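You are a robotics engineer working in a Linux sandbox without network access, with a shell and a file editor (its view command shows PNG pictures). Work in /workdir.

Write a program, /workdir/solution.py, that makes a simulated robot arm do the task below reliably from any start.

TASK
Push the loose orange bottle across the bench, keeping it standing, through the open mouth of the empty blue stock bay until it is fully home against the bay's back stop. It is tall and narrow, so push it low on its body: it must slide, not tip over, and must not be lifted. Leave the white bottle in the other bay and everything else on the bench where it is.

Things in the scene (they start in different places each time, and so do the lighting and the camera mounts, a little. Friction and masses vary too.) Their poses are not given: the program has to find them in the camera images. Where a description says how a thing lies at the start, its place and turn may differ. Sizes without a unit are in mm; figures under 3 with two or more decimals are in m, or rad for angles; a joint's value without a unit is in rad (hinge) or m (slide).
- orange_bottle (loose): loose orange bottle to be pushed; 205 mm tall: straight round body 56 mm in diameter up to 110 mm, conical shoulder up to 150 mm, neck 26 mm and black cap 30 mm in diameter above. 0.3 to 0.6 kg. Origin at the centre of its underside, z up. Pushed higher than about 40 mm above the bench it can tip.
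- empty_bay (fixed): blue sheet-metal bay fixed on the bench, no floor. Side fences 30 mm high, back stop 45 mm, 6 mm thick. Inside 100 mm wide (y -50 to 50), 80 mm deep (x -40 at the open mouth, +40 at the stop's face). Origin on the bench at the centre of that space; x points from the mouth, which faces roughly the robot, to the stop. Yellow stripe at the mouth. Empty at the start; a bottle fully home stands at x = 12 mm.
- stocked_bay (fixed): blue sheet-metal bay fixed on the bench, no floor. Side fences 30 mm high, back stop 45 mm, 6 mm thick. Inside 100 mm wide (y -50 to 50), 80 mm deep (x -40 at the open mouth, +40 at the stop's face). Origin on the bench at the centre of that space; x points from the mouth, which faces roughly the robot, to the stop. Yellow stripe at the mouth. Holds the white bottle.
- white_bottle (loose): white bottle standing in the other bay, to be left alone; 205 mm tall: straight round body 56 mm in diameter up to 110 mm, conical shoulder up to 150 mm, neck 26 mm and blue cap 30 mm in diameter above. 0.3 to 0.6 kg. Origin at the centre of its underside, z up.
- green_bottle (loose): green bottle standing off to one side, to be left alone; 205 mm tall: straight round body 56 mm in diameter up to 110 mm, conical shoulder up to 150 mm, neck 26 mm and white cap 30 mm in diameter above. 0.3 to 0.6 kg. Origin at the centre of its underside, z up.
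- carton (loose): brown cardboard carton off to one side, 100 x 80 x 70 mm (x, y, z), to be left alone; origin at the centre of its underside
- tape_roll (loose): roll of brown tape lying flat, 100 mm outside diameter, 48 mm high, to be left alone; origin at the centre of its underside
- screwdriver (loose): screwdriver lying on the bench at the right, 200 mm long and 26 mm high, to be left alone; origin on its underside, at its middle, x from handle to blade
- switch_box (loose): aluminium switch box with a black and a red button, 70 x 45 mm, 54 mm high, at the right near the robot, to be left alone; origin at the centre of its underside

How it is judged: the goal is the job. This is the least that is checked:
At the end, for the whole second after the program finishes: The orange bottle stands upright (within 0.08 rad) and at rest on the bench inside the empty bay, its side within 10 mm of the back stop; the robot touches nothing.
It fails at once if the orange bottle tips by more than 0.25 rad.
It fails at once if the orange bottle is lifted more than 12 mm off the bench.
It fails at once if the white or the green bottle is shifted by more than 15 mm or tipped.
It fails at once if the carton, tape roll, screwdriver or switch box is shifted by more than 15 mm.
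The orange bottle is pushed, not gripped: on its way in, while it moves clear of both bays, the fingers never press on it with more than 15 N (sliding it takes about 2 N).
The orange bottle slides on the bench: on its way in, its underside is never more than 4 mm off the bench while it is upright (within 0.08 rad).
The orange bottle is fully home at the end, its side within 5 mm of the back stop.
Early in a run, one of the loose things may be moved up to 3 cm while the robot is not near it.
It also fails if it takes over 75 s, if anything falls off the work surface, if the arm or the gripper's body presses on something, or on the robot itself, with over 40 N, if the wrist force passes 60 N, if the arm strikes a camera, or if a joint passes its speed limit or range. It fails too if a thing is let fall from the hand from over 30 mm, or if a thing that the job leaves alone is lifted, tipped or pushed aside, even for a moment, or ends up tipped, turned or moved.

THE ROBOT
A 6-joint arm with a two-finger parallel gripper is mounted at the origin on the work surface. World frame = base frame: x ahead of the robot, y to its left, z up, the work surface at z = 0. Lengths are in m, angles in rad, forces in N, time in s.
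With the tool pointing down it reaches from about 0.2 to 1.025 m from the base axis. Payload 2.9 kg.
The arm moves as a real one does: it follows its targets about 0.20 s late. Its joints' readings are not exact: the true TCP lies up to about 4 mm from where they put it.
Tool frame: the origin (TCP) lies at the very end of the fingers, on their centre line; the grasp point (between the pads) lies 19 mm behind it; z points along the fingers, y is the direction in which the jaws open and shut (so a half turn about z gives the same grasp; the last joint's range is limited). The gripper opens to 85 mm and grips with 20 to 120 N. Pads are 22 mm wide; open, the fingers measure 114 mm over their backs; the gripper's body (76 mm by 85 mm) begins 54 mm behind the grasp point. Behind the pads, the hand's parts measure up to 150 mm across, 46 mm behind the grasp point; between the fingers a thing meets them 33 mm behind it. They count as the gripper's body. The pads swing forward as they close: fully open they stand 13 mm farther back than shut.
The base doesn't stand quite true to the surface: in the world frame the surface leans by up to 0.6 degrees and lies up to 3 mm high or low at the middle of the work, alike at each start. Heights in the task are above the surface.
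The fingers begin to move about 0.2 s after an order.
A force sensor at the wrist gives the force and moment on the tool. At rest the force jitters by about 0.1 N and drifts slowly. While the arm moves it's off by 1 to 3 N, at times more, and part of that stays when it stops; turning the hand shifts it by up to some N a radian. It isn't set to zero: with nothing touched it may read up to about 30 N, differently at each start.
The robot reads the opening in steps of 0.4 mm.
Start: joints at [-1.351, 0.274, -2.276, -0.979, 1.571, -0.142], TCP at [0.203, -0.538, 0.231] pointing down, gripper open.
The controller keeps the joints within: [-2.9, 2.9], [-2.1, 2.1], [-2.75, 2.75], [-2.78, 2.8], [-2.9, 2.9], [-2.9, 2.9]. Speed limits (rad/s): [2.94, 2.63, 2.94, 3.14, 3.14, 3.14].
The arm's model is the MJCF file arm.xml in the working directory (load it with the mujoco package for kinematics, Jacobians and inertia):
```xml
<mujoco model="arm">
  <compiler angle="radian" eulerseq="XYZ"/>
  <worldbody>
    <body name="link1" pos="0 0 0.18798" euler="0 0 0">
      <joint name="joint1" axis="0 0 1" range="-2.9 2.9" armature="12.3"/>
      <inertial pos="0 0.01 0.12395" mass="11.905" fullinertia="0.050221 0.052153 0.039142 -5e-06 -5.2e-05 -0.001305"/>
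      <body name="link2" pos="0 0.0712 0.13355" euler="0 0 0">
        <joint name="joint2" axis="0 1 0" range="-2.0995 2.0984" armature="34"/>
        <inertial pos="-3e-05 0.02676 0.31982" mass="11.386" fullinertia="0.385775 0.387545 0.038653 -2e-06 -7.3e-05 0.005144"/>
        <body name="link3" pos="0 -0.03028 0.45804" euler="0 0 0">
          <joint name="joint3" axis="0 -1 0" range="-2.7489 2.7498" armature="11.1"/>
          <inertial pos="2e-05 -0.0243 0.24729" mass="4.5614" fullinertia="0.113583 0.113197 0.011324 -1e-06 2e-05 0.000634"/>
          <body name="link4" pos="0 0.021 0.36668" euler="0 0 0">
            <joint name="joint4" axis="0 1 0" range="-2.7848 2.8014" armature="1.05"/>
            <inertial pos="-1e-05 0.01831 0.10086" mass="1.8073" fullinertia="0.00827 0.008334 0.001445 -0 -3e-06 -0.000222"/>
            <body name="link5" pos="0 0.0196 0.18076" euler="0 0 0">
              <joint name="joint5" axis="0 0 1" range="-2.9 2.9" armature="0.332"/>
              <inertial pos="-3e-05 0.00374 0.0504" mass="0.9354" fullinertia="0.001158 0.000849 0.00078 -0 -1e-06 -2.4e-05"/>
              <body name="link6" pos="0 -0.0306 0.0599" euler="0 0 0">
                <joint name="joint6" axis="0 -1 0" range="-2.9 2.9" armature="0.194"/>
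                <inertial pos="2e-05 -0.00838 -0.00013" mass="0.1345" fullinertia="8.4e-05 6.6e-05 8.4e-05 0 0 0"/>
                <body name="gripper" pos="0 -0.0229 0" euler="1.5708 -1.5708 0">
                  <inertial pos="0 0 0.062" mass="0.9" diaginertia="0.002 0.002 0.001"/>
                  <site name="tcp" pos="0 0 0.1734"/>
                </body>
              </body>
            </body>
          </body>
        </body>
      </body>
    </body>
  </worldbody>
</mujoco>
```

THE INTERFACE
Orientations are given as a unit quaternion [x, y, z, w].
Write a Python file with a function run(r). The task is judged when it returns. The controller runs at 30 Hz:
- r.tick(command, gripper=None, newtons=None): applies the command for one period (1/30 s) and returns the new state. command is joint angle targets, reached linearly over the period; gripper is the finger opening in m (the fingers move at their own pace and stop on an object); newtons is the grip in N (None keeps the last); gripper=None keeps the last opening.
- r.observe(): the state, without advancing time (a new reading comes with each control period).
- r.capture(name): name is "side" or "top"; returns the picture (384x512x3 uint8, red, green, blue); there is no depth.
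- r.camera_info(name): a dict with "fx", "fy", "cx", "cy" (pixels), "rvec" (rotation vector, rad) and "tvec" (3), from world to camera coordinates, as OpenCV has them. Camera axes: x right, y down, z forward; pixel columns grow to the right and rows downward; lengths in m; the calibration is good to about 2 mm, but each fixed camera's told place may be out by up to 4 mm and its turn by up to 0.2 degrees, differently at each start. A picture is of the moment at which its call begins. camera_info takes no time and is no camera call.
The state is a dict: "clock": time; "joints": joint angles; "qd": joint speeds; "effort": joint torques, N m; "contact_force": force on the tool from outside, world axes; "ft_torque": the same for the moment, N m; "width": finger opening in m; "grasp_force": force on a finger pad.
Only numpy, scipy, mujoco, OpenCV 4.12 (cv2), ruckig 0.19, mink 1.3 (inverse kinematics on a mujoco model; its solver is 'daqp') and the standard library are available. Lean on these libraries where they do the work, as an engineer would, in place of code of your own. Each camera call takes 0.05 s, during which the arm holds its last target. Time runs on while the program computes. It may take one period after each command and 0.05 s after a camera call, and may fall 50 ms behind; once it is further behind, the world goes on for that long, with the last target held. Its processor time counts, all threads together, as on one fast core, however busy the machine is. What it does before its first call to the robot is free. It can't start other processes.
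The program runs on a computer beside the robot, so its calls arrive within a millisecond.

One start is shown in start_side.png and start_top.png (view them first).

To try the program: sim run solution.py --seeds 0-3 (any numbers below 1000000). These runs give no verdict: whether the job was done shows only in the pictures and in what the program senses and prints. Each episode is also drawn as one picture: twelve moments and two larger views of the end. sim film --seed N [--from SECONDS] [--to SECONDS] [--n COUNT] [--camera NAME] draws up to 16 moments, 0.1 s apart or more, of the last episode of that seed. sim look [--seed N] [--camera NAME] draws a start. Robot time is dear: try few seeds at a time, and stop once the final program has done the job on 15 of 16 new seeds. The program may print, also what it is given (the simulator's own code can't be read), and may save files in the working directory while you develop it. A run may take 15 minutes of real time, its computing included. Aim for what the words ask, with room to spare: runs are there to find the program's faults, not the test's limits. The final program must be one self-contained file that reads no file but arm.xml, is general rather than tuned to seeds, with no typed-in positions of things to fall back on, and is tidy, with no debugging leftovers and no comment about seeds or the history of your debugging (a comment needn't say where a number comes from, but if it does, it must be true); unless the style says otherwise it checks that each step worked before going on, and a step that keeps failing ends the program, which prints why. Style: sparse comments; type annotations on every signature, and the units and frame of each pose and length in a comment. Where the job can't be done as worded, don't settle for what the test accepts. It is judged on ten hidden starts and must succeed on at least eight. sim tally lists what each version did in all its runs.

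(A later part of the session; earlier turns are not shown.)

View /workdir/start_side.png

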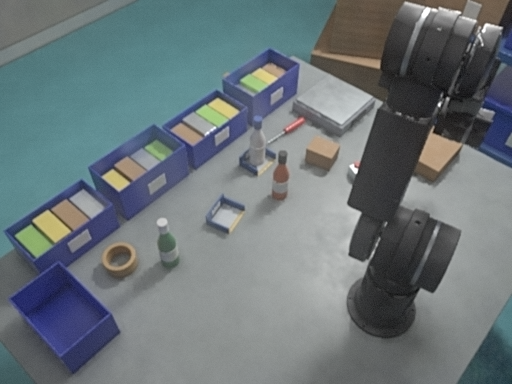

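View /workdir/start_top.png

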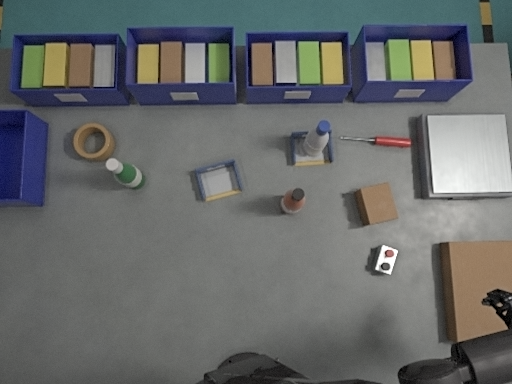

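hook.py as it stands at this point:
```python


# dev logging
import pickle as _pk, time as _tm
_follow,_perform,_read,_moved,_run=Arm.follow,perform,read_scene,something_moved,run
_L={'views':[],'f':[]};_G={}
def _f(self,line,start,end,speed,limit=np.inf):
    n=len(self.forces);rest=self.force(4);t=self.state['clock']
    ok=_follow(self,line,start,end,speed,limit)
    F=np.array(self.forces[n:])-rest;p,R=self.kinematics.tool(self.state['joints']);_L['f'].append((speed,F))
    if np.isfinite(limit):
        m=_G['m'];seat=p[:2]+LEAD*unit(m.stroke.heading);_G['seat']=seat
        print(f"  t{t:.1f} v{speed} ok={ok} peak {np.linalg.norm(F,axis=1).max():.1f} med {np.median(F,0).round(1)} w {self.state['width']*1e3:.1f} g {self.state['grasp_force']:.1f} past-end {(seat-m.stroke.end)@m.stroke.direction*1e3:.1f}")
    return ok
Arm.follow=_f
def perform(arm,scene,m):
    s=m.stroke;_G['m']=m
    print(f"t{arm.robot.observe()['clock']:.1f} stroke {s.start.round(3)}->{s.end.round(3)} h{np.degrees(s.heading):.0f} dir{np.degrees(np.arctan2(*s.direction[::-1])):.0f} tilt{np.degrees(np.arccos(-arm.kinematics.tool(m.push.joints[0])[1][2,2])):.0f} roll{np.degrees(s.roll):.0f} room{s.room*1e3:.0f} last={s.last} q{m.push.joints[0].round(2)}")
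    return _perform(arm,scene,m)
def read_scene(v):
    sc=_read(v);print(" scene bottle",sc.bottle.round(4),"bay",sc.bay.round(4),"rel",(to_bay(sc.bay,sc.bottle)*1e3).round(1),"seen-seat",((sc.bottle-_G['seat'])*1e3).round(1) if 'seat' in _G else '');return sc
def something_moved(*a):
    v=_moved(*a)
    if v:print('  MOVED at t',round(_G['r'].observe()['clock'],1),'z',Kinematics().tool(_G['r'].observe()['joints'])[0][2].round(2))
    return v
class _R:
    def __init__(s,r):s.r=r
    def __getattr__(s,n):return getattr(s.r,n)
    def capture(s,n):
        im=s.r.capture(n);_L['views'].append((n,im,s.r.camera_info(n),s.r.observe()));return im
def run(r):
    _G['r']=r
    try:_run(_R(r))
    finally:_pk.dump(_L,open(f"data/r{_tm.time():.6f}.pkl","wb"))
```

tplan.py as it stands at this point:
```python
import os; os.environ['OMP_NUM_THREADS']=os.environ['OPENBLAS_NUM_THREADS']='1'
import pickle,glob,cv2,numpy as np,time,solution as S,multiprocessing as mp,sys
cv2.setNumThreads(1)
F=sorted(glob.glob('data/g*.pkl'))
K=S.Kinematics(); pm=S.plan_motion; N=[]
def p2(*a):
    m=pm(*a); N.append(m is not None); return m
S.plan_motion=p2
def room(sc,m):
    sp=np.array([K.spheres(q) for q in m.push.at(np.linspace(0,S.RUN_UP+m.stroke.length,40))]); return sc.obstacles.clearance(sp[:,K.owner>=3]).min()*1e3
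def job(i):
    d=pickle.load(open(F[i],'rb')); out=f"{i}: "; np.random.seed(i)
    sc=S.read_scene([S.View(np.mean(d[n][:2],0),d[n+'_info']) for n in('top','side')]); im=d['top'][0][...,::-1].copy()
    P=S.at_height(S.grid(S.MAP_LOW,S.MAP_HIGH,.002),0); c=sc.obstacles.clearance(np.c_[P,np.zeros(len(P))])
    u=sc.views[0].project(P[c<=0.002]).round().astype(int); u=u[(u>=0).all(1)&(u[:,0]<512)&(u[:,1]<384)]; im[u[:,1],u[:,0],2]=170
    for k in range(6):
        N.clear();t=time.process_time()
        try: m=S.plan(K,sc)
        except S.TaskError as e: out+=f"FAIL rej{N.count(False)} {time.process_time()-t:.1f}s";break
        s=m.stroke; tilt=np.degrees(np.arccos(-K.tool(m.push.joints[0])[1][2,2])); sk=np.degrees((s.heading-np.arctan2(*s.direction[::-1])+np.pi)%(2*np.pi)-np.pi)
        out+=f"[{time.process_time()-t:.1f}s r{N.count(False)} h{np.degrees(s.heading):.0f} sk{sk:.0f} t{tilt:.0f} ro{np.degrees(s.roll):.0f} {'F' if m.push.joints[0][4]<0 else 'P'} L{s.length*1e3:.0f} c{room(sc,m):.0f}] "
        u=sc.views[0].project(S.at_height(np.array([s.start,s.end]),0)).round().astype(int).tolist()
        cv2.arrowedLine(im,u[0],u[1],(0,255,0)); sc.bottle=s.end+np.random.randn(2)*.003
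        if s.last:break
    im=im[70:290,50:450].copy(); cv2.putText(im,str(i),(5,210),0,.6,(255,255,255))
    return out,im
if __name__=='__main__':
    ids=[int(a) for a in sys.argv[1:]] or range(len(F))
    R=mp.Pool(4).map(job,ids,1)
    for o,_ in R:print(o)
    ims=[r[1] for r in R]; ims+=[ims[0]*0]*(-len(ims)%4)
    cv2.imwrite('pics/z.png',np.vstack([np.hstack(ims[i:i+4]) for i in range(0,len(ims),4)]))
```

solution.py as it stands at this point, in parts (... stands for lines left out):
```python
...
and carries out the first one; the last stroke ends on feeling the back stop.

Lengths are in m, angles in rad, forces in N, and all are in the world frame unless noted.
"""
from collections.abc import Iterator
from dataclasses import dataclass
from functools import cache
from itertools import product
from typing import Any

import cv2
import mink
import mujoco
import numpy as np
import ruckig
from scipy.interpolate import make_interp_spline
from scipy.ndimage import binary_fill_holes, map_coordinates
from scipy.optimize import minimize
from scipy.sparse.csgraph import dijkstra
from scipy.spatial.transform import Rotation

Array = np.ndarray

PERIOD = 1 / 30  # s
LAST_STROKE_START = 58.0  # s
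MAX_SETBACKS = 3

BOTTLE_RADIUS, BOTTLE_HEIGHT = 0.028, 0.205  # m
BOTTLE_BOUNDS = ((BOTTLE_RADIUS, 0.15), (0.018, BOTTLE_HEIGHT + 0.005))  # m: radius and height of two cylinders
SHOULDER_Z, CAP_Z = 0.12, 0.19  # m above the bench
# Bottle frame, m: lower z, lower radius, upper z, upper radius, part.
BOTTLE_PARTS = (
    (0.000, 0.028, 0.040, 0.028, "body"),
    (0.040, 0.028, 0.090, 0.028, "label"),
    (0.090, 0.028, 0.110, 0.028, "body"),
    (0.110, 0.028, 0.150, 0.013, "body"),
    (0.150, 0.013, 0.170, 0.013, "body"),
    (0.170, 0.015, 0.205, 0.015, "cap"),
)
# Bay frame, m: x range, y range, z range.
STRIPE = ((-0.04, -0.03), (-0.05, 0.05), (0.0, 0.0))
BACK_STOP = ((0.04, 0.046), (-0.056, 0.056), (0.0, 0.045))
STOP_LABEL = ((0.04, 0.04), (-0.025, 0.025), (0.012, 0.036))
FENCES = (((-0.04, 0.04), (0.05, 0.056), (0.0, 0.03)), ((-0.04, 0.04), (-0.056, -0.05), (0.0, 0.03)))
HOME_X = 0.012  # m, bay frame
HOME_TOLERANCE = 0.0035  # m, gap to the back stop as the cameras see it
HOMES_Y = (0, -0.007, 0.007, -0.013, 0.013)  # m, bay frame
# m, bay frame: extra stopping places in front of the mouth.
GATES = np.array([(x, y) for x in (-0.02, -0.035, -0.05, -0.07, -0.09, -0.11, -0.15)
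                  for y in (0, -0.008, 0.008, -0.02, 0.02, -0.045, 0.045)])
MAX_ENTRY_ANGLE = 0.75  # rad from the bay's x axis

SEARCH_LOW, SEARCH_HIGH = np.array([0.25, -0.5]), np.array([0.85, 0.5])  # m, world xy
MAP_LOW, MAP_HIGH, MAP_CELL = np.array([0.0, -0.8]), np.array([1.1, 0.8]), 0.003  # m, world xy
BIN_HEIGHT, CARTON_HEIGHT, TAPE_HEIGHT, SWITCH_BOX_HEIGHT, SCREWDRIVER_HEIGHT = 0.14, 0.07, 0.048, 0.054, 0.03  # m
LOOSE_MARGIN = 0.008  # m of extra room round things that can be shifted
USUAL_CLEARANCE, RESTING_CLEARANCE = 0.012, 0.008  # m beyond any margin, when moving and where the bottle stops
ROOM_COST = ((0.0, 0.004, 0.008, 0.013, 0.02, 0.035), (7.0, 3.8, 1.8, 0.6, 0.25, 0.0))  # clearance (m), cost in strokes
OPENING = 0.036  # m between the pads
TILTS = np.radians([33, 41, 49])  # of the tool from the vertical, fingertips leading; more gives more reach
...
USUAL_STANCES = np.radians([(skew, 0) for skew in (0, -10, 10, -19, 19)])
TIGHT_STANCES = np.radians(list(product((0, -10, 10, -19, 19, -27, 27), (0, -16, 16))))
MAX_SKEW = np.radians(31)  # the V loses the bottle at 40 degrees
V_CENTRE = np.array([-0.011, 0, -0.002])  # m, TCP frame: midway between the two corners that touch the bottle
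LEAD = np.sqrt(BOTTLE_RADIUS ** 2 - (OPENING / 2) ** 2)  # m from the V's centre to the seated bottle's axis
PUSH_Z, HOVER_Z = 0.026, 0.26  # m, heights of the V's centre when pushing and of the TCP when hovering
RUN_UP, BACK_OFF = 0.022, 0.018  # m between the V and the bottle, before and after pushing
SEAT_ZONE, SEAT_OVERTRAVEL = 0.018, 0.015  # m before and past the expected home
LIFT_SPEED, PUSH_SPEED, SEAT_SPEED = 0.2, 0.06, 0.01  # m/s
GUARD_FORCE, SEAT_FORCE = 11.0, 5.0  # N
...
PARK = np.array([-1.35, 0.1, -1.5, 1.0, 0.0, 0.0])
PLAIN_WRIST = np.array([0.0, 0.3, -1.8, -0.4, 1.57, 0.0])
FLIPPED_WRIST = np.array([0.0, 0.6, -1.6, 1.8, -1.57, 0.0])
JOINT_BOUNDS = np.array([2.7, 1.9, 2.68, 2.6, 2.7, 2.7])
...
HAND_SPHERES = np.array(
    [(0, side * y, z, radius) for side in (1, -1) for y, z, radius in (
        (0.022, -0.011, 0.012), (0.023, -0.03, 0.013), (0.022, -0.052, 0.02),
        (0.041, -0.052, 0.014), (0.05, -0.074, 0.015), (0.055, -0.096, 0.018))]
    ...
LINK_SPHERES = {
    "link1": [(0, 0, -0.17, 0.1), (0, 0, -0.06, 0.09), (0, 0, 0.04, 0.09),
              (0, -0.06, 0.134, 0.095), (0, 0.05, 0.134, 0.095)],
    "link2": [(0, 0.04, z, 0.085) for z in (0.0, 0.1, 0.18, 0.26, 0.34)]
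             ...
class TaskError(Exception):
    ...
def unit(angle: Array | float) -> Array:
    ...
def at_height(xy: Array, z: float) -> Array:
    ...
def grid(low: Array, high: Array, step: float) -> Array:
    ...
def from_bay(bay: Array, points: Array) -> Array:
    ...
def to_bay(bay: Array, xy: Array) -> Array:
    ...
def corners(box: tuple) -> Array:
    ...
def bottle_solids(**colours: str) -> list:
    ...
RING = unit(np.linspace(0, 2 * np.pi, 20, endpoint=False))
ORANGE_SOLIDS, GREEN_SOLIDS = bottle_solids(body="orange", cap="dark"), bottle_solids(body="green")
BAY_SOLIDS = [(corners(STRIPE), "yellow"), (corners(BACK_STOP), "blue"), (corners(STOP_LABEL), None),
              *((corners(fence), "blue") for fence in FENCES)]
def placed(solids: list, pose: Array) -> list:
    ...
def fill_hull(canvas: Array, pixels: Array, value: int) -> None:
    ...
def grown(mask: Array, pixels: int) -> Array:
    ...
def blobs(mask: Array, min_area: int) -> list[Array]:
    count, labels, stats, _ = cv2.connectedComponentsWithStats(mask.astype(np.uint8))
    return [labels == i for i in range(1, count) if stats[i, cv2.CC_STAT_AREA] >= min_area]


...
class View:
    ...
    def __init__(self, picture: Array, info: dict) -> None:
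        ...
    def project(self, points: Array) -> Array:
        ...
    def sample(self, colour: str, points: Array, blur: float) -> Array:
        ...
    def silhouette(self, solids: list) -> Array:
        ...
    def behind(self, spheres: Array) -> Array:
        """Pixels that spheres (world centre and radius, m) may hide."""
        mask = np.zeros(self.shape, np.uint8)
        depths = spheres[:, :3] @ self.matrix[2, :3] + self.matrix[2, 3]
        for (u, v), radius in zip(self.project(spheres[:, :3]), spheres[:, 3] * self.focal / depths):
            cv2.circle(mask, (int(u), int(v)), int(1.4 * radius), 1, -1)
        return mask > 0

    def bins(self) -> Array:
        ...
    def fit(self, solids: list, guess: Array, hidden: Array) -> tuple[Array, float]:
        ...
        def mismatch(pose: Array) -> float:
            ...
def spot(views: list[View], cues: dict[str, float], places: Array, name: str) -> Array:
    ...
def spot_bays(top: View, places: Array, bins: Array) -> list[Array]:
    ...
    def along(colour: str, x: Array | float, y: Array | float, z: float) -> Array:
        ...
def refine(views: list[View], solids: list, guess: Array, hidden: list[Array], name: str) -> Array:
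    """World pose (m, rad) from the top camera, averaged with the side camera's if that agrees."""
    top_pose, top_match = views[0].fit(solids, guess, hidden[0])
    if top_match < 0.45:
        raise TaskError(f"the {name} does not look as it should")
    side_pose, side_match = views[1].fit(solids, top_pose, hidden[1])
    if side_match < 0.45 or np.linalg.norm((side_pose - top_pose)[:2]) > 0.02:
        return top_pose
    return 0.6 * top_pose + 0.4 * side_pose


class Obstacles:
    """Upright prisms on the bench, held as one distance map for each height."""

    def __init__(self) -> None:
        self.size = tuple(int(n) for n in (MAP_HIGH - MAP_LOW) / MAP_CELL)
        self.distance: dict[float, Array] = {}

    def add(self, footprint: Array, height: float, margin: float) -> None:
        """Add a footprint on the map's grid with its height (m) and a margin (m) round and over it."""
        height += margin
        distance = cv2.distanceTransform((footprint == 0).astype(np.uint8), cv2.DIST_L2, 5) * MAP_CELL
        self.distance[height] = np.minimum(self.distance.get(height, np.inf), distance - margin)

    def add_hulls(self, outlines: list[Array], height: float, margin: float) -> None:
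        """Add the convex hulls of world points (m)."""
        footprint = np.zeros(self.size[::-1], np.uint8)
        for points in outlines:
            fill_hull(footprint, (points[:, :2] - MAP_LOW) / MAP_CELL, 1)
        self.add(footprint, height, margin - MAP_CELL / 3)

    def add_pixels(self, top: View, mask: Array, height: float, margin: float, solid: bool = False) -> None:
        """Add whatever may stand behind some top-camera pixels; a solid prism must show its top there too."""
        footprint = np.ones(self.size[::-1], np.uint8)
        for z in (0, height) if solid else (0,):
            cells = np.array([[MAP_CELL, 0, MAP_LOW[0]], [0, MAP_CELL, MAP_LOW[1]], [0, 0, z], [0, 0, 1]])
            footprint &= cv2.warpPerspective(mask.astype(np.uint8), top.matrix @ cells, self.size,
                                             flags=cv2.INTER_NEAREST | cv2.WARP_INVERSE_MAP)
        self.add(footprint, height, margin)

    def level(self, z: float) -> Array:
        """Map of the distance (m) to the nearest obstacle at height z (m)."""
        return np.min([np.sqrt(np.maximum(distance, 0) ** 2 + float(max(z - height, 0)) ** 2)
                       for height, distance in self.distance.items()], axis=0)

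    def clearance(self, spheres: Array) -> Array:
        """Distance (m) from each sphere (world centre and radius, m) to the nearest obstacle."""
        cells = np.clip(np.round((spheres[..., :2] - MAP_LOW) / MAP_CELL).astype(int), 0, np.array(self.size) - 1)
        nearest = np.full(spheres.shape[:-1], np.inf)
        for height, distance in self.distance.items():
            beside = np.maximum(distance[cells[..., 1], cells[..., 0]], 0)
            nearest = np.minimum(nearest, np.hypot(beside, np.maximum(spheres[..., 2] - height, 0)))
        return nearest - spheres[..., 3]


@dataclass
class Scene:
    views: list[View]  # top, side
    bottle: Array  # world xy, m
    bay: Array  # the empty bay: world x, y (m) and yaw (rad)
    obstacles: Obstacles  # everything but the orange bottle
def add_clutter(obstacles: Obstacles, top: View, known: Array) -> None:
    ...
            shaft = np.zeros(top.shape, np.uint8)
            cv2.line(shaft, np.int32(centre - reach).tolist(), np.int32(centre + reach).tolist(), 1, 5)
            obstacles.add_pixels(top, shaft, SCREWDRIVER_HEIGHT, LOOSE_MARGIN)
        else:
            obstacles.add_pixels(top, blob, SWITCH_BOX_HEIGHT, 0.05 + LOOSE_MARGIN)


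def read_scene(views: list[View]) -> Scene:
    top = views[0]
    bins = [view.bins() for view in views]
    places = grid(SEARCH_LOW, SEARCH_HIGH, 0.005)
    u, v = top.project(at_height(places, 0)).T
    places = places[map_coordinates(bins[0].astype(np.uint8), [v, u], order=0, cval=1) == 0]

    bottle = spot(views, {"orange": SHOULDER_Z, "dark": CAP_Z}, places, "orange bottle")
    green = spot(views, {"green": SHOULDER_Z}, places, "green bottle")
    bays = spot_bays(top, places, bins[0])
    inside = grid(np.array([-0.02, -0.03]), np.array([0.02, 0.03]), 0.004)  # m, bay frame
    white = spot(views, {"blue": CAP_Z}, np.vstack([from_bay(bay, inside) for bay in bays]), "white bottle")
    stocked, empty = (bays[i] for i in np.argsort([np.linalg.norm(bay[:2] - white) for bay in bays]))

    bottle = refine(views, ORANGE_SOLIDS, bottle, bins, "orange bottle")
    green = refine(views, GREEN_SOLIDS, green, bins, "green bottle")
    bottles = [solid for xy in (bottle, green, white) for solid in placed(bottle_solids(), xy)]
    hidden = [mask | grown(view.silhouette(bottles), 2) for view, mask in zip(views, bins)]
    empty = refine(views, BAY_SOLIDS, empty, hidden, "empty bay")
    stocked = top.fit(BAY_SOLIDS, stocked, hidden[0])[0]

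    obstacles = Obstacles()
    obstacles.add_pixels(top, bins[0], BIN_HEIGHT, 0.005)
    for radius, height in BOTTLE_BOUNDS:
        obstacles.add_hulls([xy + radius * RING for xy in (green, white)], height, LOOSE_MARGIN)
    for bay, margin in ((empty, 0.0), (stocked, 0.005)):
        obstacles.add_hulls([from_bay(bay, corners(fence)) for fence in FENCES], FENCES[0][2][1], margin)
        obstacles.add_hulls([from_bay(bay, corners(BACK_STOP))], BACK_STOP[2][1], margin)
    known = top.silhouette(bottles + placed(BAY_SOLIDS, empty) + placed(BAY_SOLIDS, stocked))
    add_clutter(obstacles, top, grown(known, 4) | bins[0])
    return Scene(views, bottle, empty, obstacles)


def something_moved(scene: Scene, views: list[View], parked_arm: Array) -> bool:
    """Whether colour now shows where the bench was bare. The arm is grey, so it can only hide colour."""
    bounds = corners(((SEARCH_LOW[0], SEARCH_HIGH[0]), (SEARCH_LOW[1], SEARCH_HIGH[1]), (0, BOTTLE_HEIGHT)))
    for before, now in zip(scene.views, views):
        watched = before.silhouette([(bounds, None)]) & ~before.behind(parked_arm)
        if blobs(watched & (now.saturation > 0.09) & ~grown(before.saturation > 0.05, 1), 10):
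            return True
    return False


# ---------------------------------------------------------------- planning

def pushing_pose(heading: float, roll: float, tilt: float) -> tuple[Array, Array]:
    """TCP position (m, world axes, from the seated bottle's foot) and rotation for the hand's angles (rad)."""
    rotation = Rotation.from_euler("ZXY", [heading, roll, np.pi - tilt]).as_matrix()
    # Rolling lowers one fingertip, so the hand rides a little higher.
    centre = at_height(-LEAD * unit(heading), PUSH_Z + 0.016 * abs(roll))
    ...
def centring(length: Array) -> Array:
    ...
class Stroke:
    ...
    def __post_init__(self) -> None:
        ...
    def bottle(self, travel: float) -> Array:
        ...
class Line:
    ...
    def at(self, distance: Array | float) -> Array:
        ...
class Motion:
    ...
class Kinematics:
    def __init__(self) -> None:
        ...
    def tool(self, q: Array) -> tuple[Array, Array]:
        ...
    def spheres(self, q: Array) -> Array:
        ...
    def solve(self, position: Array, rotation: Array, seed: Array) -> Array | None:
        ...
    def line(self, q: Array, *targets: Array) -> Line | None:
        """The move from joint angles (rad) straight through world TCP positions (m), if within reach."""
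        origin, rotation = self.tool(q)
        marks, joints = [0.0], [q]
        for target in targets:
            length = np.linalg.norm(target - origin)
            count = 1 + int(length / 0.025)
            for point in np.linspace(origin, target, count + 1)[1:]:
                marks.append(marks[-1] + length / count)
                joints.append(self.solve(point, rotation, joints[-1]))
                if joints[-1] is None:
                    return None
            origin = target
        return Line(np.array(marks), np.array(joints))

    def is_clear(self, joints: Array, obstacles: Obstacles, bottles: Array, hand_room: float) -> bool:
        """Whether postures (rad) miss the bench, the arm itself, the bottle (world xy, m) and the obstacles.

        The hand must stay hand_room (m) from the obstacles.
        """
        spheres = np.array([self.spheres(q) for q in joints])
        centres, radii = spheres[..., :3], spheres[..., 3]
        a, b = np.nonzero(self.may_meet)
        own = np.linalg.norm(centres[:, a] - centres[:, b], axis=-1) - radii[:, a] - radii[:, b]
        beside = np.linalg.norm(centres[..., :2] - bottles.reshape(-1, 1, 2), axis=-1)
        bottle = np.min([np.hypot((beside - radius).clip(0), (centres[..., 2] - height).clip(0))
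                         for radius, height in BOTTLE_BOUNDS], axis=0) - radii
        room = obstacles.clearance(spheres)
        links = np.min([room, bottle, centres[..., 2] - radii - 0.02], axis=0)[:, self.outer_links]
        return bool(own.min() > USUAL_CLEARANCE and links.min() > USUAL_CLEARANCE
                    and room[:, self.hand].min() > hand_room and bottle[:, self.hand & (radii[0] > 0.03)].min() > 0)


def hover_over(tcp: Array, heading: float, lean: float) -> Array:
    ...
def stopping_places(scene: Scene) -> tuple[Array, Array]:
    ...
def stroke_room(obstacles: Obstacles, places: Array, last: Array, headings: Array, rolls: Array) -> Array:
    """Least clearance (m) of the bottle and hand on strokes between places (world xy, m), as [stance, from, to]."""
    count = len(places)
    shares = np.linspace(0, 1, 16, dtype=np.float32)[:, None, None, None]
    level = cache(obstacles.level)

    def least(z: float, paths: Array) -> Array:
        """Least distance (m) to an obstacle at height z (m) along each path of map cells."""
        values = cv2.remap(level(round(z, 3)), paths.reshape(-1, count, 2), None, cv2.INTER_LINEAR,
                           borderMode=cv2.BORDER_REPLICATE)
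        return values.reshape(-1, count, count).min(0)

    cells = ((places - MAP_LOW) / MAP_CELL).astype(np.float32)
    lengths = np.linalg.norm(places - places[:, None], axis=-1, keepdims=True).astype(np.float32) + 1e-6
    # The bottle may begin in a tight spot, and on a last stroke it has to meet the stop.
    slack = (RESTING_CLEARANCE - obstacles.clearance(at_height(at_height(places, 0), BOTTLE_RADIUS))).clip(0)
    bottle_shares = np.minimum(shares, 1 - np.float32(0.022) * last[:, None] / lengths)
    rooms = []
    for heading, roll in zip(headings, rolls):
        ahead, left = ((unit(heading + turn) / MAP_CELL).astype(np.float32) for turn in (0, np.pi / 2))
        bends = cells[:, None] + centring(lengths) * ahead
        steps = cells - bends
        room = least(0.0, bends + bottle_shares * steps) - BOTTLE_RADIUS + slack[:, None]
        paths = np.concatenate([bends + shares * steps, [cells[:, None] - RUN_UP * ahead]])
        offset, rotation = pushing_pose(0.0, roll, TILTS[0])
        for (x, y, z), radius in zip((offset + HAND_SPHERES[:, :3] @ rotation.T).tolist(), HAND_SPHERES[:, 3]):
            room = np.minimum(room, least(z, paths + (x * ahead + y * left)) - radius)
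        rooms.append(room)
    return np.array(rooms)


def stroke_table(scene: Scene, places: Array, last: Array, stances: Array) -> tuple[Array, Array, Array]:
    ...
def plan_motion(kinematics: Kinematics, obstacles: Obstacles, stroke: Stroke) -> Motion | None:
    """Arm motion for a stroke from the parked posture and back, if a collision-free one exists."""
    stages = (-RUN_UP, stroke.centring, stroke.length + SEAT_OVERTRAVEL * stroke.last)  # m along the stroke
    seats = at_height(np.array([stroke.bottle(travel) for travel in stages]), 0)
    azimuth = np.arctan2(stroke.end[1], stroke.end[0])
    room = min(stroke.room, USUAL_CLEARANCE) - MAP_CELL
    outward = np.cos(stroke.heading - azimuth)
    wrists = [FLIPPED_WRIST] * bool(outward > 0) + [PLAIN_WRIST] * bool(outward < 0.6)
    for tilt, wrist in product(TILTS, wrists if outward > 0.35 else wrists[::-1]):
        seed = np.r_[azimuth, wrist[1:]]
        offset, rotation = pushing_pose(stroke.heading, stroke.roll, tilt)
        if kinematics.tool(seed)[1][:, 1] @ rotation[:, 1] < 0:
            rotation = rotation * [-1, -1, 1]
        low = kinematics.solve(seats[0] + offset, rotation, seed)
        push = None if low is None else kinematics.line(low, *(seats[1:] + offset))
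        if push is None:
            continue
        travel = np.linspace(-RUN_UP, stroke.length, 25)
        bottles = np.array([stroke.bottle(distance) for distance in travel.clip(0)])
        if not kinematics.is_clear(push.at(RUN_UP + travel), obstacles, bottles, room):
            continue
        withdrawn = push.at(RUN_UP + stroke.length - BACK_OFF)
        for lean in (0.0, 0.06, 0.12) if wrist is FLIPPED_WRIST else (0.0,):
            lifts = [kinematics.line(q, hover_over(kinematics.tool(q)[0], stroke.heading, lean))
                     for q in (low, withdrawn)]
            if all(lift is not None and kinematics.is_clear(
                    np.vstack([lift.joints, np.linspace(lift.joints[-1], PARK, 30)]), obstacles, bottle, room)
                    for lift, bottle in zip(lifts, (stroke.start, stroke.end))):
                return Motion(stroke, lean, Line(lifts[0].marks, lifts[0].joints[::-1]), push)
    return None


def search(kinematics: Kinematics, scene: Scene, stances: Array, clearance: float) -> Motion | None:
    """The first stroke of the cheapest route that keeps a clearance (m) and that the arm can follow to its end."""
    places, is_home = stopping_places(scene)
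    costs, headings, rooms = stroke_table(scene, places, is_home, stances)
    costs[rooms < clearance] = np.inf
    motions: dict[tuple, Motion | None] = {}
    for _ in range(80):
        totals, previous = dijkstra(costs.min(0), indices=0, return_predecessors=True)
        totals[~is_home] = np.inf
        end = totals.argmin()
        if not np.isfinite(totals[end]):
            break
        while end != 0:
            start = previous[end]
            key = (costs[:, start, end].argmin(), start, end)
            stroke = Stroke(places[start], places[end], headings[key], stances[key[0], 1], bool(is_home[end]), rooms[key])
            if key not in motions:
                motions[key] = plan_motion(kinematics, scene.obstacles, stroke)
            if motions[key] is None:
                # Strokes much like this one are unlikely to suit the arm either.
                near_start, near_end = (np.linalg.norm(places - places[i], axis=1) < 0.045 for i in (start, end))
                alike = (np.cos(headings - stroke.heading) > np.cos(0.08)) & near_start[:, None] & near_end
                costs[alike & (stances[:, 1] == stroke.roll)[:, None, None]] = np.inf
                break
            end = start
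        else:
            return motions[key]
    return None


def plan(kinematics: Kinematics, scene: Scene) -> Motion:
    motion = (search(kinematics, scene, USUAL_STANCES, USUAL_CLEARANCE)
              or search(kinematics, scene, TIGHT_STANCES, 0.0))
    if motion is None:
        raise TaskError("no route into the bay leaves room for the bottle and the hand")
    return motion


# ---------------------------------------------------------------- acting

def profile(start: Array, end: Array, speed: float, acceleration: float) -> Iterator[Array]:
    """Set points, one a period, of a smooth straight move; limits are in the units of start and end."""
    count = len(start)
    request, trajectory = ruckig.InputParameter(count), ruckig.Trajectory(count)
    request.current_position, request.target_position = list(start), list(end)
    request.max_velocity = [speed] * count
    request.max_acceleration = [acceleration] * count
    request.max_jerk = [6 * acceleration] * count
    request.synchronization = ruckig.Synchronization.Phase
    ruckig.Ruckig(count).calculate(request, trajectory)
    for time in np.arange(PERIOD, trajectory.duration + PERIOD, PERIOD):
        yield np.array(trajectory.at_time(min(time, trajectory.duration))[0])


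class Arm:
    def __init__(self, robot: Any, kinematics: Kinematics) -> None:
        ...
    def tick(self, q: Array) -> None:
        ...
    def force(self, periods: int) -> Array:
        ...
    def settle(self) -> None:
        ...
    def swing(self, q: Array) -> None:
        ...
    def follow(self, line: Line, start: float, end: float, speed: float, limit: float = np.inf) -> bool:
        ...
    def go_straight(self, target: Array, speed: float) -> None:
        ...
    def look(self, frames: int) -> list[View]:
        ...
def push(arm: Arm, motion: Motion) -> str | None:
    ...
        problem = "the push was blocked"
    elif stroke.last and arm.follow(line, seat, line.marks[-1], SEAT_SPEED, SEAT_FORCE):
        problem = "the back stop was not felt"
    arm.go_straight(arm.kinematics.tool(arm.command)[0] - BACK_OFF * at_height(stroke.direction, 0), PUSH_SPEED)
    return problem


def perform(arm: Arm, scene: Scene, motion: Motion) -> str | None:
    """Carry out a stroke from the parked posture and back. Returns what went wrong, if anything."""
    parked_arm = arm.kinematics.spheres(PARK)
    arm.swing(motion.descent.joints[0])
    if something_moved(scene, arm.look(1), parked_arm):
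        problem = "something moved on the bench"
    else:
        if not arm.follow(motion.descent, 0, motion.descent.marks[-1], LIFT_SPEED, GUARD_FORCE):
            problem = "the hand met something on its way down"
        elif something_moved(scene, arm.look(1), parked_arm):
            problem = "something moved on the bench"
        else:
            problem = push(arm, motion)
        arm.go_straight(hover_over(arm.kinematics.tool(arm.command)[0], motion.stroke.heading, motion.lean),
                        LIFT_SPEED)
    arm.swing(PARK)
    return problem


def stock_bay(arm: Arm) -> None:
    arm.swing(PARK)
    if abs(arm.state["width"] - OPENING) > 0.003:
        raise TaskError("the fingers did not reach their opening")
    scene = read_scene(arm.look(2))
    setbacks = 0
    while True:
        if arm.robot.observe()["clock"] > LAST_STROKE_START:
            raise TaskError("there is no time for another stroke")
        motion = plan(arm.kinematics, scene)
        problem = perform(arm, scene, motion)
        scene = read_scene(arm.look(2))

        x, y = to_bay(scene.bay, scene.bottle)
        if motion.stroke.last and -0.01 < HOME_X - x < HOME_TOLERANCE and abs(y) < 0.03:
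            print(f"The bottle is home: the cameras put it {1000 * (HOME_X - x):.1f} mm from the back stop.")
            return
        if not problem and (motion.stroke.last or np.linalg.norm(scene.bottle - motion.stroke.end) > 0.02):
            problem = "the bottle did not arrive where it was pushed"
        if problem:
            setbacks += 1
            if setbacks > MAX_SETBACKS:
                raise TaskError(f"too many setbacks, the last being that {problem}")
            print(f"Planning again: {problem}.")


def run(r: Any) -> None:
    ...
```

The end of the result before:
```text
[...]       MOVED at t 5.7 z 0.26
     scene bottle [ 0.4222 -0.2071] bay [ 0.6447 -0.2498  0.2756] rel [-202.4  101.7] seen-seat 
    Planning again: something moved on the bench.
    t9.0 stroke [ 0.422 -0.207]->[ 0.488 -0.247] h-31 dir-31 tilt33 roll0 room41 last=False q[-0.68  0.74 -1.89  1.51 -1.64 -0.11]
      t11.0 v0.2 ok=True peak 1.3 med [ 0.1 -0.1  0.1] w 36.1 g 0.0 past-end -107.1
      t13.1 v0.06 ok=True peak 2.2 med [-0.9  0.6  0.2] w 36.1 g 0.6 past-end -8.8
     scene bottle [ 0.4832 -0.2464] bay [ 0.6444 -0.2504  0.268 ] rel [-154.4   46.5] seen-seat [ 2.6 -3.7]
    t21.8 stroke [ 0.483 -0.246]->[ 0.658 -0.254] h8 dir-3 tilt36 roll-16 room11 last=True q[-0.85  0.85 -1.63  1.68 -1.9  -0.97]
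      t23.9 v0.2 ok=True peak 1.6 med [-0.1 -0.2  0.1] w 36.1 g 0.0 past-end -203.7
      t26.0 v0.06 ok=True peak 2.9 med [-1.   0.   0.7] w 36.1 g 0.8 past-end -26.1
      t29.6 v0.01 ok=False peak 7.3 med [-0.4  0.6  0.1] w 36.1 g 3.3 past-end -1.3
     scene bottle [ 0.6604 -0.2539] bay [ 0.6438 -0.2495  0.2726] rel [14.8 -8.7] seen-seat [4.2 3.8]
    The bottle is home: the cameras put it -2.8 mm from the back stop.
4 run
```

```bash
cd /workdir; cat > fp.py <<'E'
import pickle,glob,cv2,numpy as np,solution as S,sys
K=S.Kinematics();ims=[]
for f in sorted(glob.glob('data/r*.pkl')):
    L=pickle.load(open(f,'rb'))['views'];i=0;o=[]
    while i<len(L):
        if L[i+1][0]=='top':
            base=[S.View(np.mean([L[i+k][1],L[i+k+1][1]],0),L[i+k][2]) for k in(0,2)];bi=i;i+=4
        else:
            a=[]
            for k in(0,1):
                v=S.View(L[i+k][1],L[i+k][2]);b=base[k]
                bounds=S.corners(((S.SEARCH_LOW[0],S.SEARCH_HIGH[0]),(-.5,.5),(0,.205)))
                w=b.silhouette([(bounds,None)])&~b.behind(K.spheres(S.PARK))
                m=w&(v.saturation>.09)&~S.grown(b.saturation>.05,1); B=S.blobs(m,1);a.append(max([int(x.sum()) for x in B]+[0]))
                if a[-1]>=3 and L[i][3]['clock']>8:
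                    y,x=np.mean(np.nonzero(max(B,key=np.sum)),1).astype(int);sl=np.s_[y-30:y+30,x-30:x+30]
                    ims.append(cv2.resize(np.hstack([L[bi+2*k][1][sl],L[i+k][1][sl],np.dstack([m[sl]*255]*3).astype(np.uint8)])[...,::-1],(720,240)))
            o.append((round(L[i][3]['clock']),a));i+=2
    print(o)
if ims:cv2.imwrite('pics/z.png',np.vstack(ims[:7]))
E
python fp.py
```

View /workdir/pics/z.png

```text
[]
[(6, [137, 72]), (12, [0, 0]), (14, [3, 0])]
[(6, [66, 34]), (11, [0, 0]), (14, [0, 0]), (25, [5, 0]), (27, [2, 0])]
[(6, [41, 49]), (13, [0, 0]), (15, [0, 0])]
[(6, [44, 45]), (11, [3, 0]), (13, [0, 0]), (24, [0, 1]), (26, [0, 0])]
[(6, [0, 31]), (12, [0, 0]), (14, [1, 0]), (26, [2, 0]), (28, [0, 0])]
[(6, [28, 52]), (12, [0, 2]), (14, [56, 0]), (22, [0, 0]), (24, [0, 0]), (38, [2, 0]), (40, [2, 0]), (50, [0, 0]), (52, [0, 0])]
```

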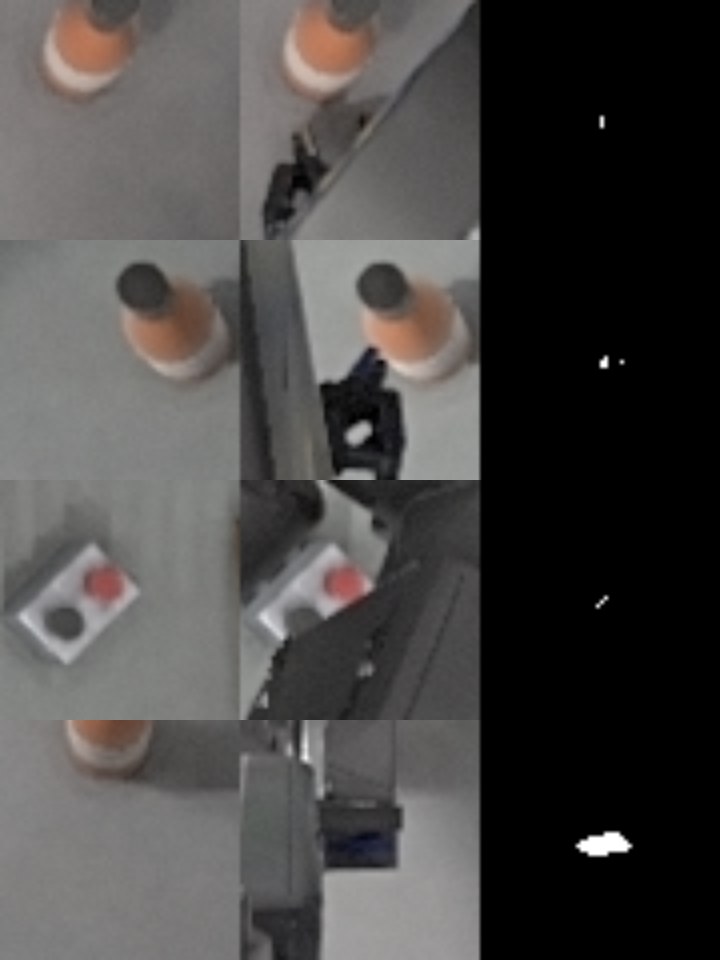

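```bash
cd /workdir; python - <<'E'
s=open('solution.py').read()
def rep(a,b):
    global s
    assert s.count(a)==1,(a,s.count(a)); s=s.replace(a,b)
rep('STRIPE = ((-0.04, -0.03)','STRIPE = ((-0.042, -0.03)')
a=s.index('def something_moved');b=s.index('# ---------------------------------------------------------------- planning')
s=s[:a]+'''def colour_appeared(scene: Scene, views: list[View], arm_then: Array, arm_now: Array) -> bool:
    """Whether colour now shows where the bench was bare, given the arm's spheres (world, m) at both looks."""
    bounds = corners(((SEARCH_LOW[0], SEARCH_HIGH[0]), (SEARCH_LOW[1], SEARCH_HIGH[1]), (0, BOTTLE_HEIGHT)))
    for before, now in zip(scene.views, views):
        watched = before.silhouette([(bounds, None)]) & ~before.behind(arm_then)
        # The glossy arm mirrors the bins, so only orange counts near it.
        watched &= ~now.behind(arm_now) | (now.colour["orange"] > 0.6)
        if blobs(watched & (now.saturation > 0.09) & ~grown(before.saturation > 0.05, 1), 12):
            return True
    return False


def bottle_shift(scene: Scene, views: list[View], arm_now: Array) -> float | None:
    """How far (m) the orange bottle has moved, or None if the arm (world spheres, m) hides it from both cameras."""
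    body = bottle_solids(body="orange")
    shifts = []
    for before, now in zip(scene.views, views):
        hidden = now.behind(arm_now)
        if hidden[now.silhouette(placed(body, scene.bottle))].mean() < 0.2:
            was = before.fit(body, scene.bottle, hidden)[0]
            shifts.append(float(np.linalg.norm(now.fit(body, was, hidden)[0] - was)))
    return min(shifts, default=None)


'''+s[b:]
rep('int(1.4 * radius)','int(1.25 * radius)')
rep('''def read_scene(views: list[View]) -> Scene:
''','''def read_scene(views: list[View], earlier: Scene | None = None) -> Scene:
''')
rep('''    empty = refine(views, BAY_SOLIDS, empty, hidden, "empty bay")
''','''    sightings = (earlier.bay_sightings if earlier else []) + [refine(views, BAY_SOLIDS, empty, hidden, "empty bay")]
    empty = np.median(sightings, axis=0)
''')
rep('return Scene(views, bottle, empty, obstacles)','return Scene(views, bottle, empty, sightings, obstacles)')
rep('''    obstacles: Obstacles  # everything''','''    bay_sightings: list[Array]  # that pose as measured at each look so far
    obstacles: Obstacles  # everything''')
rep('LAST_STROKE_START = 58.0  # s','STROKE_TIME, LAST_STROKE_START = 13.0, 58.0  # s')
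a=s.index('def search(');b=s.index('# ---------------------------------------------------------------- acting')
s=s[:a]+'''def cheapest_route(costs: Array, is_home: Array, max_strokes: int) -> list[tuple[int, int, int]]:
    """Indices (stance, from, to) of the strokes from place 0 to a home; empty if there is no way."""
    for surcharge in (0, 2, 50):
        totals, previous = dijkstra(costs.min(0) + surcharge, indices=0, return_predecessors=True)
        totals[~is_home] = np.inf
        if not np.isfinite(totals.min()):
            break
        route, end = [], totals.argmin()
        while end != 0:
            route.insert(0, (costs[:, previous[end], end].argmin(), previous[end], end))
            end = previous[end]
        if len(route) <= max_strokes:
            return route
    return []


def search(kinematics: Kinematics, scene: Scene, stances: Array, clearance: float, max_strokes: int) -> Motion | None:
    """The first stroke of the cheapest route that keeps a clearance (m) and that the arm can follow to its end."""
    places, is_home = stopping_places(scene)
    costs, headings, rooms = stroke_table(scene, places, is_home, stances)
    costs[rooms < clearance] = np.inf
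    motions: dict[tuple, Motion | None] = {}
    for _ in range(80):
        route = cheapest_route(costs, is_home, max_strokes)
        if not route:
            break
        for key in reversed(route):
            stance, start, end = key
            stroke = Stroke(places[start], places[end], headings[key], stances[stance, 1], is_home[end], rooms[key])
            if key not in motions:
                motions[key] = plan_motion(kinematics, scene.obstacles, stroke)
            if motions[key] is None:
                # Strokes much like this one are unlikely to suit the arm either.
                near_start, near_end = (np.linalg.norm(places - places[i], axis=1) < 0.045 for i in (start, end))
                alike = (np.cos(headings - stroke.heading) > np.cos(0.08)) & near_start[:, None] & near_end
                costs[alike & (stances[:, 1] == stroke.roll)[:, None, None]] = np.inf
                break
        else:
            return motions[route[0]]
    return None


def plan(kinematics: Kinematics, scene: Scene, clock: float) -> Motion:
    """The next stroke of a route that can be finished in the time left at this clock reading (s)."""
    max_strokes = 1 + int((LAST_STROKE_START - clock) // STROKE_TIME)
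    if max_strokes < 1:
        raise TaskError("there is no time for another stroke")
    motion = (search(kinematics, scene, USUAL_STANCES, USUAL_CLEARANCE, max_strokes)
              or search(kinematics, scene, TIGHT_STANCES, 0.0, max_strokes))
    if motion is None:
        raise TaskError(f"no route of up to {max_strokes} strokes leaves room for the bottle and the hand")
    return motion


'''+s[b:]
a=s.index('def perform(');b=s.index('        x, y = to_bay(scene.bay, scene.bottle)')
s=s[:a]+'''def check_scene(arm: Arm, scene: Scene, must_see_bottle: bool) -> str | None:
    """Look whether the bench is still as planned for. Returns what is wrong, if anything."""
    views, arm_now = arm.look(1), arm.kinematics.spheres(arm.command)
    if colour_appeared(scene, views, arm.kinematics.spheres(PARK), arm_now):
        return "something moved on the bench"
    shift = bottle_shift(scene, views, arm_now)
    if shift is None:
        return "the arm hid the bottle" if must_see_bottle else None
    return "the bottle moved" if shift > MAX_SHIFT else None


def perform(arm: Arm, scene: Scene, motion: Motion, first: bool) -> str | None:
    """Carry out a stroke from the parked posture and back. Returns what went wrong, if anything."""
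    arm.swing(motion.descent.joints[0])
    # Things are most likely to be shifted early on, so the first approach takes nothing on trust.
    problem = check_scene(arm, scene, must_see_bottle=first)
    if not problem:
        if arm.follow(motion.descent, 0, motion.descent.marks[-1], LIFT_SPEED, GUARD_FORCE):
            problem = check_scene(arm, scene, must_see_bottle=False) or push(arm, motion)
        else:
            problem = "the hand met something on its way down"
        arm.go_straight(hover_over(arm.kinematics.tool(arm.command)[0], motion.stroke.heading, motion.lean),
                        LIFT_SPEED)
    arm.swing(PARK)
    return problem


def stock_bay(arm: Arm) -> None:
    arm.swing(PARK)
    if abs(arm.state["width"] - OPENING) > 0.003:
        raise TaskError("the fingers did not reach their opening")
    scene = read_scene(arm.look(2))
    setbacks = 0
    for attempt in count():
        motion = plan(arm.kinematics, scene, arm.robot.observe()["clock"])
        problem = perform(arm, scene, motion, first=attempt == 0)
        scene = read_scene(arm.look(2), scene)

'''+s[b:]
rep('from itertools import product','from itertools import count, product')
s=s.replace('count, labels, stats','total, labels, stats').replace('range(1, count)','range(1, total)')
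rep('''            count = 1 + int(length / 0.025)
            for point in np.linspace(origin, target, count + 1)[1:]:
                marks.append(marks[-1] + length / count)''','''            steps = 1 + int(length / 0.025)
            for point in np.linspace(origin, target, steps + 1)[1:]:
                marks.append(marks[-1] + length / steps)''')
rep('    count = len(places)\n','    size = len(places)\n'); rep('paths.reshape(-1, count, 2)','paths.reshape(-1, size, 2)'); rep('(-1, count, count)','(-1, size, size)')
rep('''    count = len(start)
    request, trajectory = ruckig.InputParameter(count), ruckig.Trajectory(count)''','''    axes = len(start)
    request, trajectory = ruckig.InputParameter(axes), ruckig.Trajectory(axes)''')
s=s.replace('] * count','] * axes').replace('Ruckig(count)','Ruckig(axes)')
rep('HOME_TOLERANCE = ','MAX_SHIFT = 0.006  # m that the bottle may seem to move between planning and pushing\nHOME_TOLERANCE = ')
open('solution.py','w').write(s)
h=open('hook.py').read()
h=h.replace('something_moved','bottle_shift').replace("if v:print('  MOVED at t',","print('  shift',None if v is None else round(v*1e3,1),'t',").replace('perform(arm,scene,m)','perform(arm,scene,m,first)').replace('read_scene(v)','read_scene(v,e=None)').replace('_read(v)','_read(v,e)').replace("seat=p[:2]+LEAD*unit(m.stroke.heading)","seat=p[:2]-pushing_pose(m.stroke.heading,m.stroke.roll,TILTS[0])[0][:2]").replace("Kinematics().tool","_K.tool")+"_K=Kinematics()\n"
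open('hook.py','w').write(h)
E
sed -i 's/S.plan(K,sc)/S.plan(K,sc,9+13*k)/' tplan.py
cat > fp.py <<'E'
import pickle,glob,cv2,numpy as np,solution as S,sys
K=S.Kinematics()
for f in sorted(glob.glob('data/r*.pkl')):
    L=pickle.load(open(f,'rb'))['views'];i=0;o=[];sc=None
    while i<len(L):
        if L[i+1][0]=='top':
            sc=S.read_scene([S.View(np.mean([L[i+k][1],L[i+k+1][1]],0),L[i+k][2]) for k in(0,2)],sc);i+=4
        else:
            V=[S.View(L[i+k][1],L[i+k][2]) for k in(0,1)];now=K.spheres(L[i][3]['joints']);sh=S.bottle_shift(sc,V,now)
            o.append((round(L[i][3]['clock']),int(S.colour_appeared(sc,V,K.spheres(S.PARK),now)),sh and round(sh*1e3,1)));i+=2
    print(o,(S.to_bay(sc.bay,sc.bottle)*1e3).round(1))
E
python fp.py; python tplan.py | cut -c1-170
```

```text
[] [  -6.8 -240.7]
[(6, 1, 25.6), (12, 0, 0.2), (14, 0, 0.2)] [13.4  3.1]
[(6, 1, 17.1), (11, 0, 1.0), (14, 0, 1.1), (25, 0, 0.5), (27, 0, None)] [13.1  1.3]
[(6, 1, 20.6), (13, 0, 0.7), (15, 0, 0.3)] [11.5  5.7]
[(6, 1, None), (11, 0, 0.4), (13, 0, None), (24, 0, 0.0), (26, 0, 1.6)] [13.7 -7.8]
[(6, 1, 17.2), (12, 0, 0.6), (14, 0, None), (26, 0, 0.0), (28, 0, None)] [ 12.7 -15.5]
[(6, 1, 17.1), (12, 0, 0.0), (14, 0, None), (22, 0, 0.0), (24, 0, 0.4), (38, 0, 0.0), (40, 0, 0.0), (50, 0, 0.3), (52, 0, 0.5)] [12.1 11.7]
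0: [0.5s r1 h14 sk-11 t33 ro0 F L127 c36] [0.4s r0 h-18 sk0 t33 ro0 F L117 c14] 
1: [0.6s r6 h145 sk0 t33 ro0 P L50 c32] [0.5s r0 h13 sk0 t33 ro0 F L226 c13] 
2: [0.5s r0 h-77 sk0 t33 ro0 P L82 c24] [0.6s r0 h2 sk0 t33 ro0 F L103 c16] 
3: [1.4s r0 h94 sk-20 t36 ro-16 P L219 c21] [1.1s r0 h4 sk-10 t36 ro16 F L162 c3] 
4: [0.7s r1 h73 sk0 t33 ro0 P L48 c27] [0.6s r0 h-13 sk0 t33 ro0 F L112 c14] 
5: [0.4s r0 h-80 sk0 t33 ro0 P L311 c21] [0.3s r0 h-9 sk0 t33 ro0 F L161 c14] 
6: [0.3s r0 h132 sk0 t33 ro0 P L233 c13] [0.3s r0 h16 sk10 t33 ro0 F L200 c12] 
7: [0.6s r0 h-2 sk-10 t33 ro0 F L238 c14] 
8: [0.5s r0 h145 sk0 t33 ro0 P L257 c13] [0.5s r0 h12 sk0 t33 ro0 F L263 c13] 
9: [0.6s r0 h-119 sk0 t33 ro0 P L185 c18] [0.6s r0 h10 sk0 t33 ro0 F L162 c15] 
10: [0.5s r0 h-160 sk0 t33 ro0 P L167 c23] [0.6s r0 h-14 sk0 t33 ro0 F L238 c14] 
11: [0.6s r0 h1 sk0 t33 ro0 F L123 c13] 
12: [0.4s r0 h99 sk-11 t33 ro0 P L69 c20] [0.5s r0 h-103 sk10 t33 ro0 P L376 c23] [0.3s r0 h15 sk0 t41 ro0 F L163 c14] 
13: FAIL rej0 1.5s
14: [0.7s r5 h-74 sk0 t33 ro0 P L99 c31] [0.6s r0 h-103 sk0 t33 ro0 P L231 c40] [0.5s r0 h-15 sk0 t33 ro0 F L134 c15] 
15: [0.7s r2 h93 sk0 t33 ro0 P L66 c55] [0.6s r0 h-5 sk0 t33 ro0 F L163 c15] 
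16: [0.4s r1 h-130 sk11 t33 ro0 P L124 c18] [0.4s r0 h-116 sk0 t33 ro0 P L263 c30] [0.3s r0 h-20 sk0 t33 ro0 F L234 c13] 
17: [0.7s r1 h-132 sk0 t33 ro0 P L149 c27] [0.6s r0 h-13 sk0 t33 ro0 F L160 c13] 
18: [0.4s r1 h-57 sk-0 t33 ro0 F L49 c30] [0.4s r0 h-4 sk0 t33 ro0 F L92 c13] 
19: [0.5s r0 h111 sk0 t33 ro0 P L205 c24] [0.5s r0 h-14 sk0 t33 ro0 F L161 c15] 
20: [0.7s r3 h127 sk0 t33 ro0 P L60 c25] [0.5s r0 h3 sk0 t33 ro0 F L185 c13] 
21: [0.5s r0 h105 sk-10 t33 ro0 P L186 c16] [0.5s r0 h-16 sk0 t33 ro0 F L162 c14] 
22: [0.7s r9 h-90 sk-10 t33 ro0 P L223 c18] [0.3s r0 h3 sk0 t33 ro0 F L102 c13] 
23: [0.6s r0 h111 sk0 t33 ro0 P L129 c21] [0.6s r0 h7 sk0 t33 ro0 F L120 c15] 
24: [4.1s r83 h157 sk19 t36 ro16 P L347 c17] [0.5s r0 h-3 sk0 t33 ro0 F L249 c16] 
25: [0.5s r0 h-13 sk0 t33 ro0 F L153 c13] 
26: [0.6s r0 h109 sk-10 t33 ro0 P L257 c22] [0.5s r0 h-7 sk0 t33 ro0 F L166 c14] 
27: [0.5s r1 h70 sk0 t33 ro0 P L72 c32] [0.5s r0 h-8 sk0 t33 ro0 F L118 c15] 
28: [0.7s r5 h106 sk10 t33 ro0 P L155 c52] [0.5s r0 h2 sk0 t33 ro0 F L160 c13] 
29: [1.5s r0 h-128 sk0 t33 ro0 P L157 c91] [1.3s r0 h-20 sk0 t36 ro-16 F L240 c7] 
30: [0.4s r0 h-70 sk10 t33 ro0 P L180 c28] [0.4s r0 h-8 sk0 t33 ro0 F L106 c13] 
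31: [0.5s r0 h-10 sk0 t33 ro0 F L109 c14] 
32: [1.7s r0 h180 sk0 t33 ro0 P L30 c27] [1.5s r0 h23 sk0 t36 ro16 F L230 c6] 
33: [1.3s r0 h-24 sk0 t33 ro0 F L143 c35] [1.1s r0 h-8 sk-11 t36 ro-16 F L128 c7] 
34: [0.6s r0 h118 sk-0 t33 ro0 P L176 c25] [0.5s r0 h-3 sk0 t33 ro0 F L161 c16] 
35: [0.4s r0 h123 sk0 t33 ro0 P L230 c33] [0.4s r0 h26 sk10 t33 ro0 F L171 c12] 
36: [0.4s r0 h-105 sk0 t33 ro0 P L160 c37] [0.3s r0 h6 sk0 t33 ro0 F L159 c14] 
37: [0.6s r1 h110 sk0 t33 ro0 P L128 c34] [0.5s r0 h-7 sk0 t33 ro0 F L208 c15]
```

```bash
cd /workdir; python - <<'E'
s=open('solution.py').read()
def rep(a,b):
    global s
    assert s.count(a)==1,(a,s.count(a)); s=s.replace(a,b)
rep('''            if all(lift is not None and kinematics.is_clear(
                    np.vstack([lift.joints, np.linspace(lift.joints[-1], PARK, 30)]), obstacles, bottle, room)
                    for lift, bottle in zip(lifts, (stroke.start, stroke.end))):''','''            if all(lift is not None and kinematics.is_clear(lift.joints, obstacles, bottle, room)
                   and kinematics.can_swing(lift.joints[-1], PARK)
                   for lift, bottle in zip(lifts, (stroke.start, stroke.end))):''')
rep('''        a, b = np.nonzero(self.may_meet)
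        own = np.linalg.norm(centres[:, a] - centres[:, b], axis=-1) - radii[:, a] - radii[:, b]
''','')
rep('own.min() > USUAL_CLEARANCE and links','self.misses_itself(spheres) and links')
rep('''    def is_clear(self''','''    def misses_itself(self, spheres: Array) -> bool:
        """Whether the links keep apart in every posture, given as bounding spheres (world, m)."""
        a, b = (spheres[:, index] for index in np.nonzero(self.may_meet))
        return bool((np.linalg.norm((a - b)[..., :3], axis=-1) - (a + b)[..., 3]).min() > USUAL_CLEARANCE)

    def can_swing(self, start: Array, end: Array) -> bool:
        """Whether the joint-space move between two postures (rad) stays well above the bottles."""
        spheres = np.array([self.spheres(q) for q in np.linspace(start, end, 30)])
        undersides = (spheres[..., 2] - spheres[..., 3])[:, self.outer_links | self.hand]
        return undersides.min() > BOTTLE_HEIGHT + 0.03 and self.misses_itself(spheres)

    def is_clear(self''')
open('solution.py','w').write(s)
E
cat > stress.py <<'E'
from tplan import *
def job2(i):
    d=pickle.load(open(F[i],'rb')); rng=np.random.default_rng(i); R=[]
    sc=S.read_scene([S.View(np.mean(d[n][:2],0),d[n+'_info']) for n in('top','side')])
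    while len(R)<5:
        p=rng.uniform([.40,-.2],[.63,.2])
        if sc.obstacles.clearance(np.r_[p,0,.028])<.015 or np.linalg.norm(p-sc.bay[:2])<.1 : continue
        sc.bottle=p;clock=9;out=[];rej=0
        while True:
            N.clear();t=time.process_time()
            try: m=S.plan(K,sc,clock)
            except S.TaskError: out.append('FAIL');rej=max(rej,N.count(False));break
            rej=max(rej,N.count(False))
            clock+=time.process_time()-t+10+m.stroke.length/.06;out.append(round(m.stroke.room*1e3));sc.bottle=m.stroke.end+rng.normal(size=2)*.003
            if m.stroke.last:clock+=3;break
        R.append((i,p.round(3).tolist(),out,round(clock),rej))
    return R
R=sum(mp.Pool(4).map(job2,range(len(F)),1),[])
for r in R:
    if 'FAIL' in r[2] or r[3]>56 or r[4]>30:print(r)
print(len(R),sum('FAIL' in r[2] for r in R),np.bincount([len(r[2]) for r in R]))
E
python stress.py
```

```text
(0, [0.409, -0.193], ['FAIL'], 9, 160)
(0, [0.588, -0.199], [23, 38, 16], 57, 23)
(0, [0.407, -0.15], [18, 14], 48, 108)
(3, [0.42, -0.105], [74, 99, 4], 57, 39)
(3, [0.569, -0.155], [10, 46, 4], 58, 7)
(6, [0.411, -0.117], [29, 23, 13], 53, 77)
(10, [0.518, -0.146], ['FAIL'], 9, 80)
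(10, [0.519, -0.071], ['FAIL'], 9, 160)
(11, [0.416, -0.148], [16, 42, 15], 50, 35)
(11, [0.626, -0.118], [18, 13, 26, 14], 67, 34)
(11, [0.507, -0.089], [21, 45, 16], 52, 53)
(13, [0.599, 0.142], ['FAIL'], 9, 0)
(13, [0.587, -0.095], ['FAIL'], 9, 0)
(13, [0.418, 0.179], ['FAIL'], 9, 0)
(13, [0.466, 0.125], ['FAIL'], 9, 0)
(13, [0.419, -0.025], ['FAIL'], 9, 0)
(15, [0.531, -0.142], [15, 14], 46, 141)
(19, [0.463, -0.176], ['FAIL'], 9, 160)
(19, [0.411, -0.164], [32, 68, 15], 57, 64)
(21, [0.497, -0.155], ['FAIL'], 9, 160)
(22, [0.45, 0.119], [36, 101, 15], 55, 32)
(23, [0.43, -0.155], [47, 27, 15], 54, 67)
(23, [0.591, -0.099], [25, 13, 63, 16], 67, 2)
(24, [0.476, -0.038], ['FAIL'], 9, 160)
(24, [0.532, 0.003], [20, 14], 46, 92)
(25, [0.628, 0.115], [20, 13, 37, 16], 65, 0)
(27, [0.56, -0.074], [17, 30, 16], 52, 52)
(27, [0.469, -0.058], [24, 16], 42, 94)
(32, [0.437, -0.173], ['FAIL'], 9, 80)
(35, [0.4, -0.183], ['FAIL'], 9, 160)
190 13 [  0  36 112  39   3]
```

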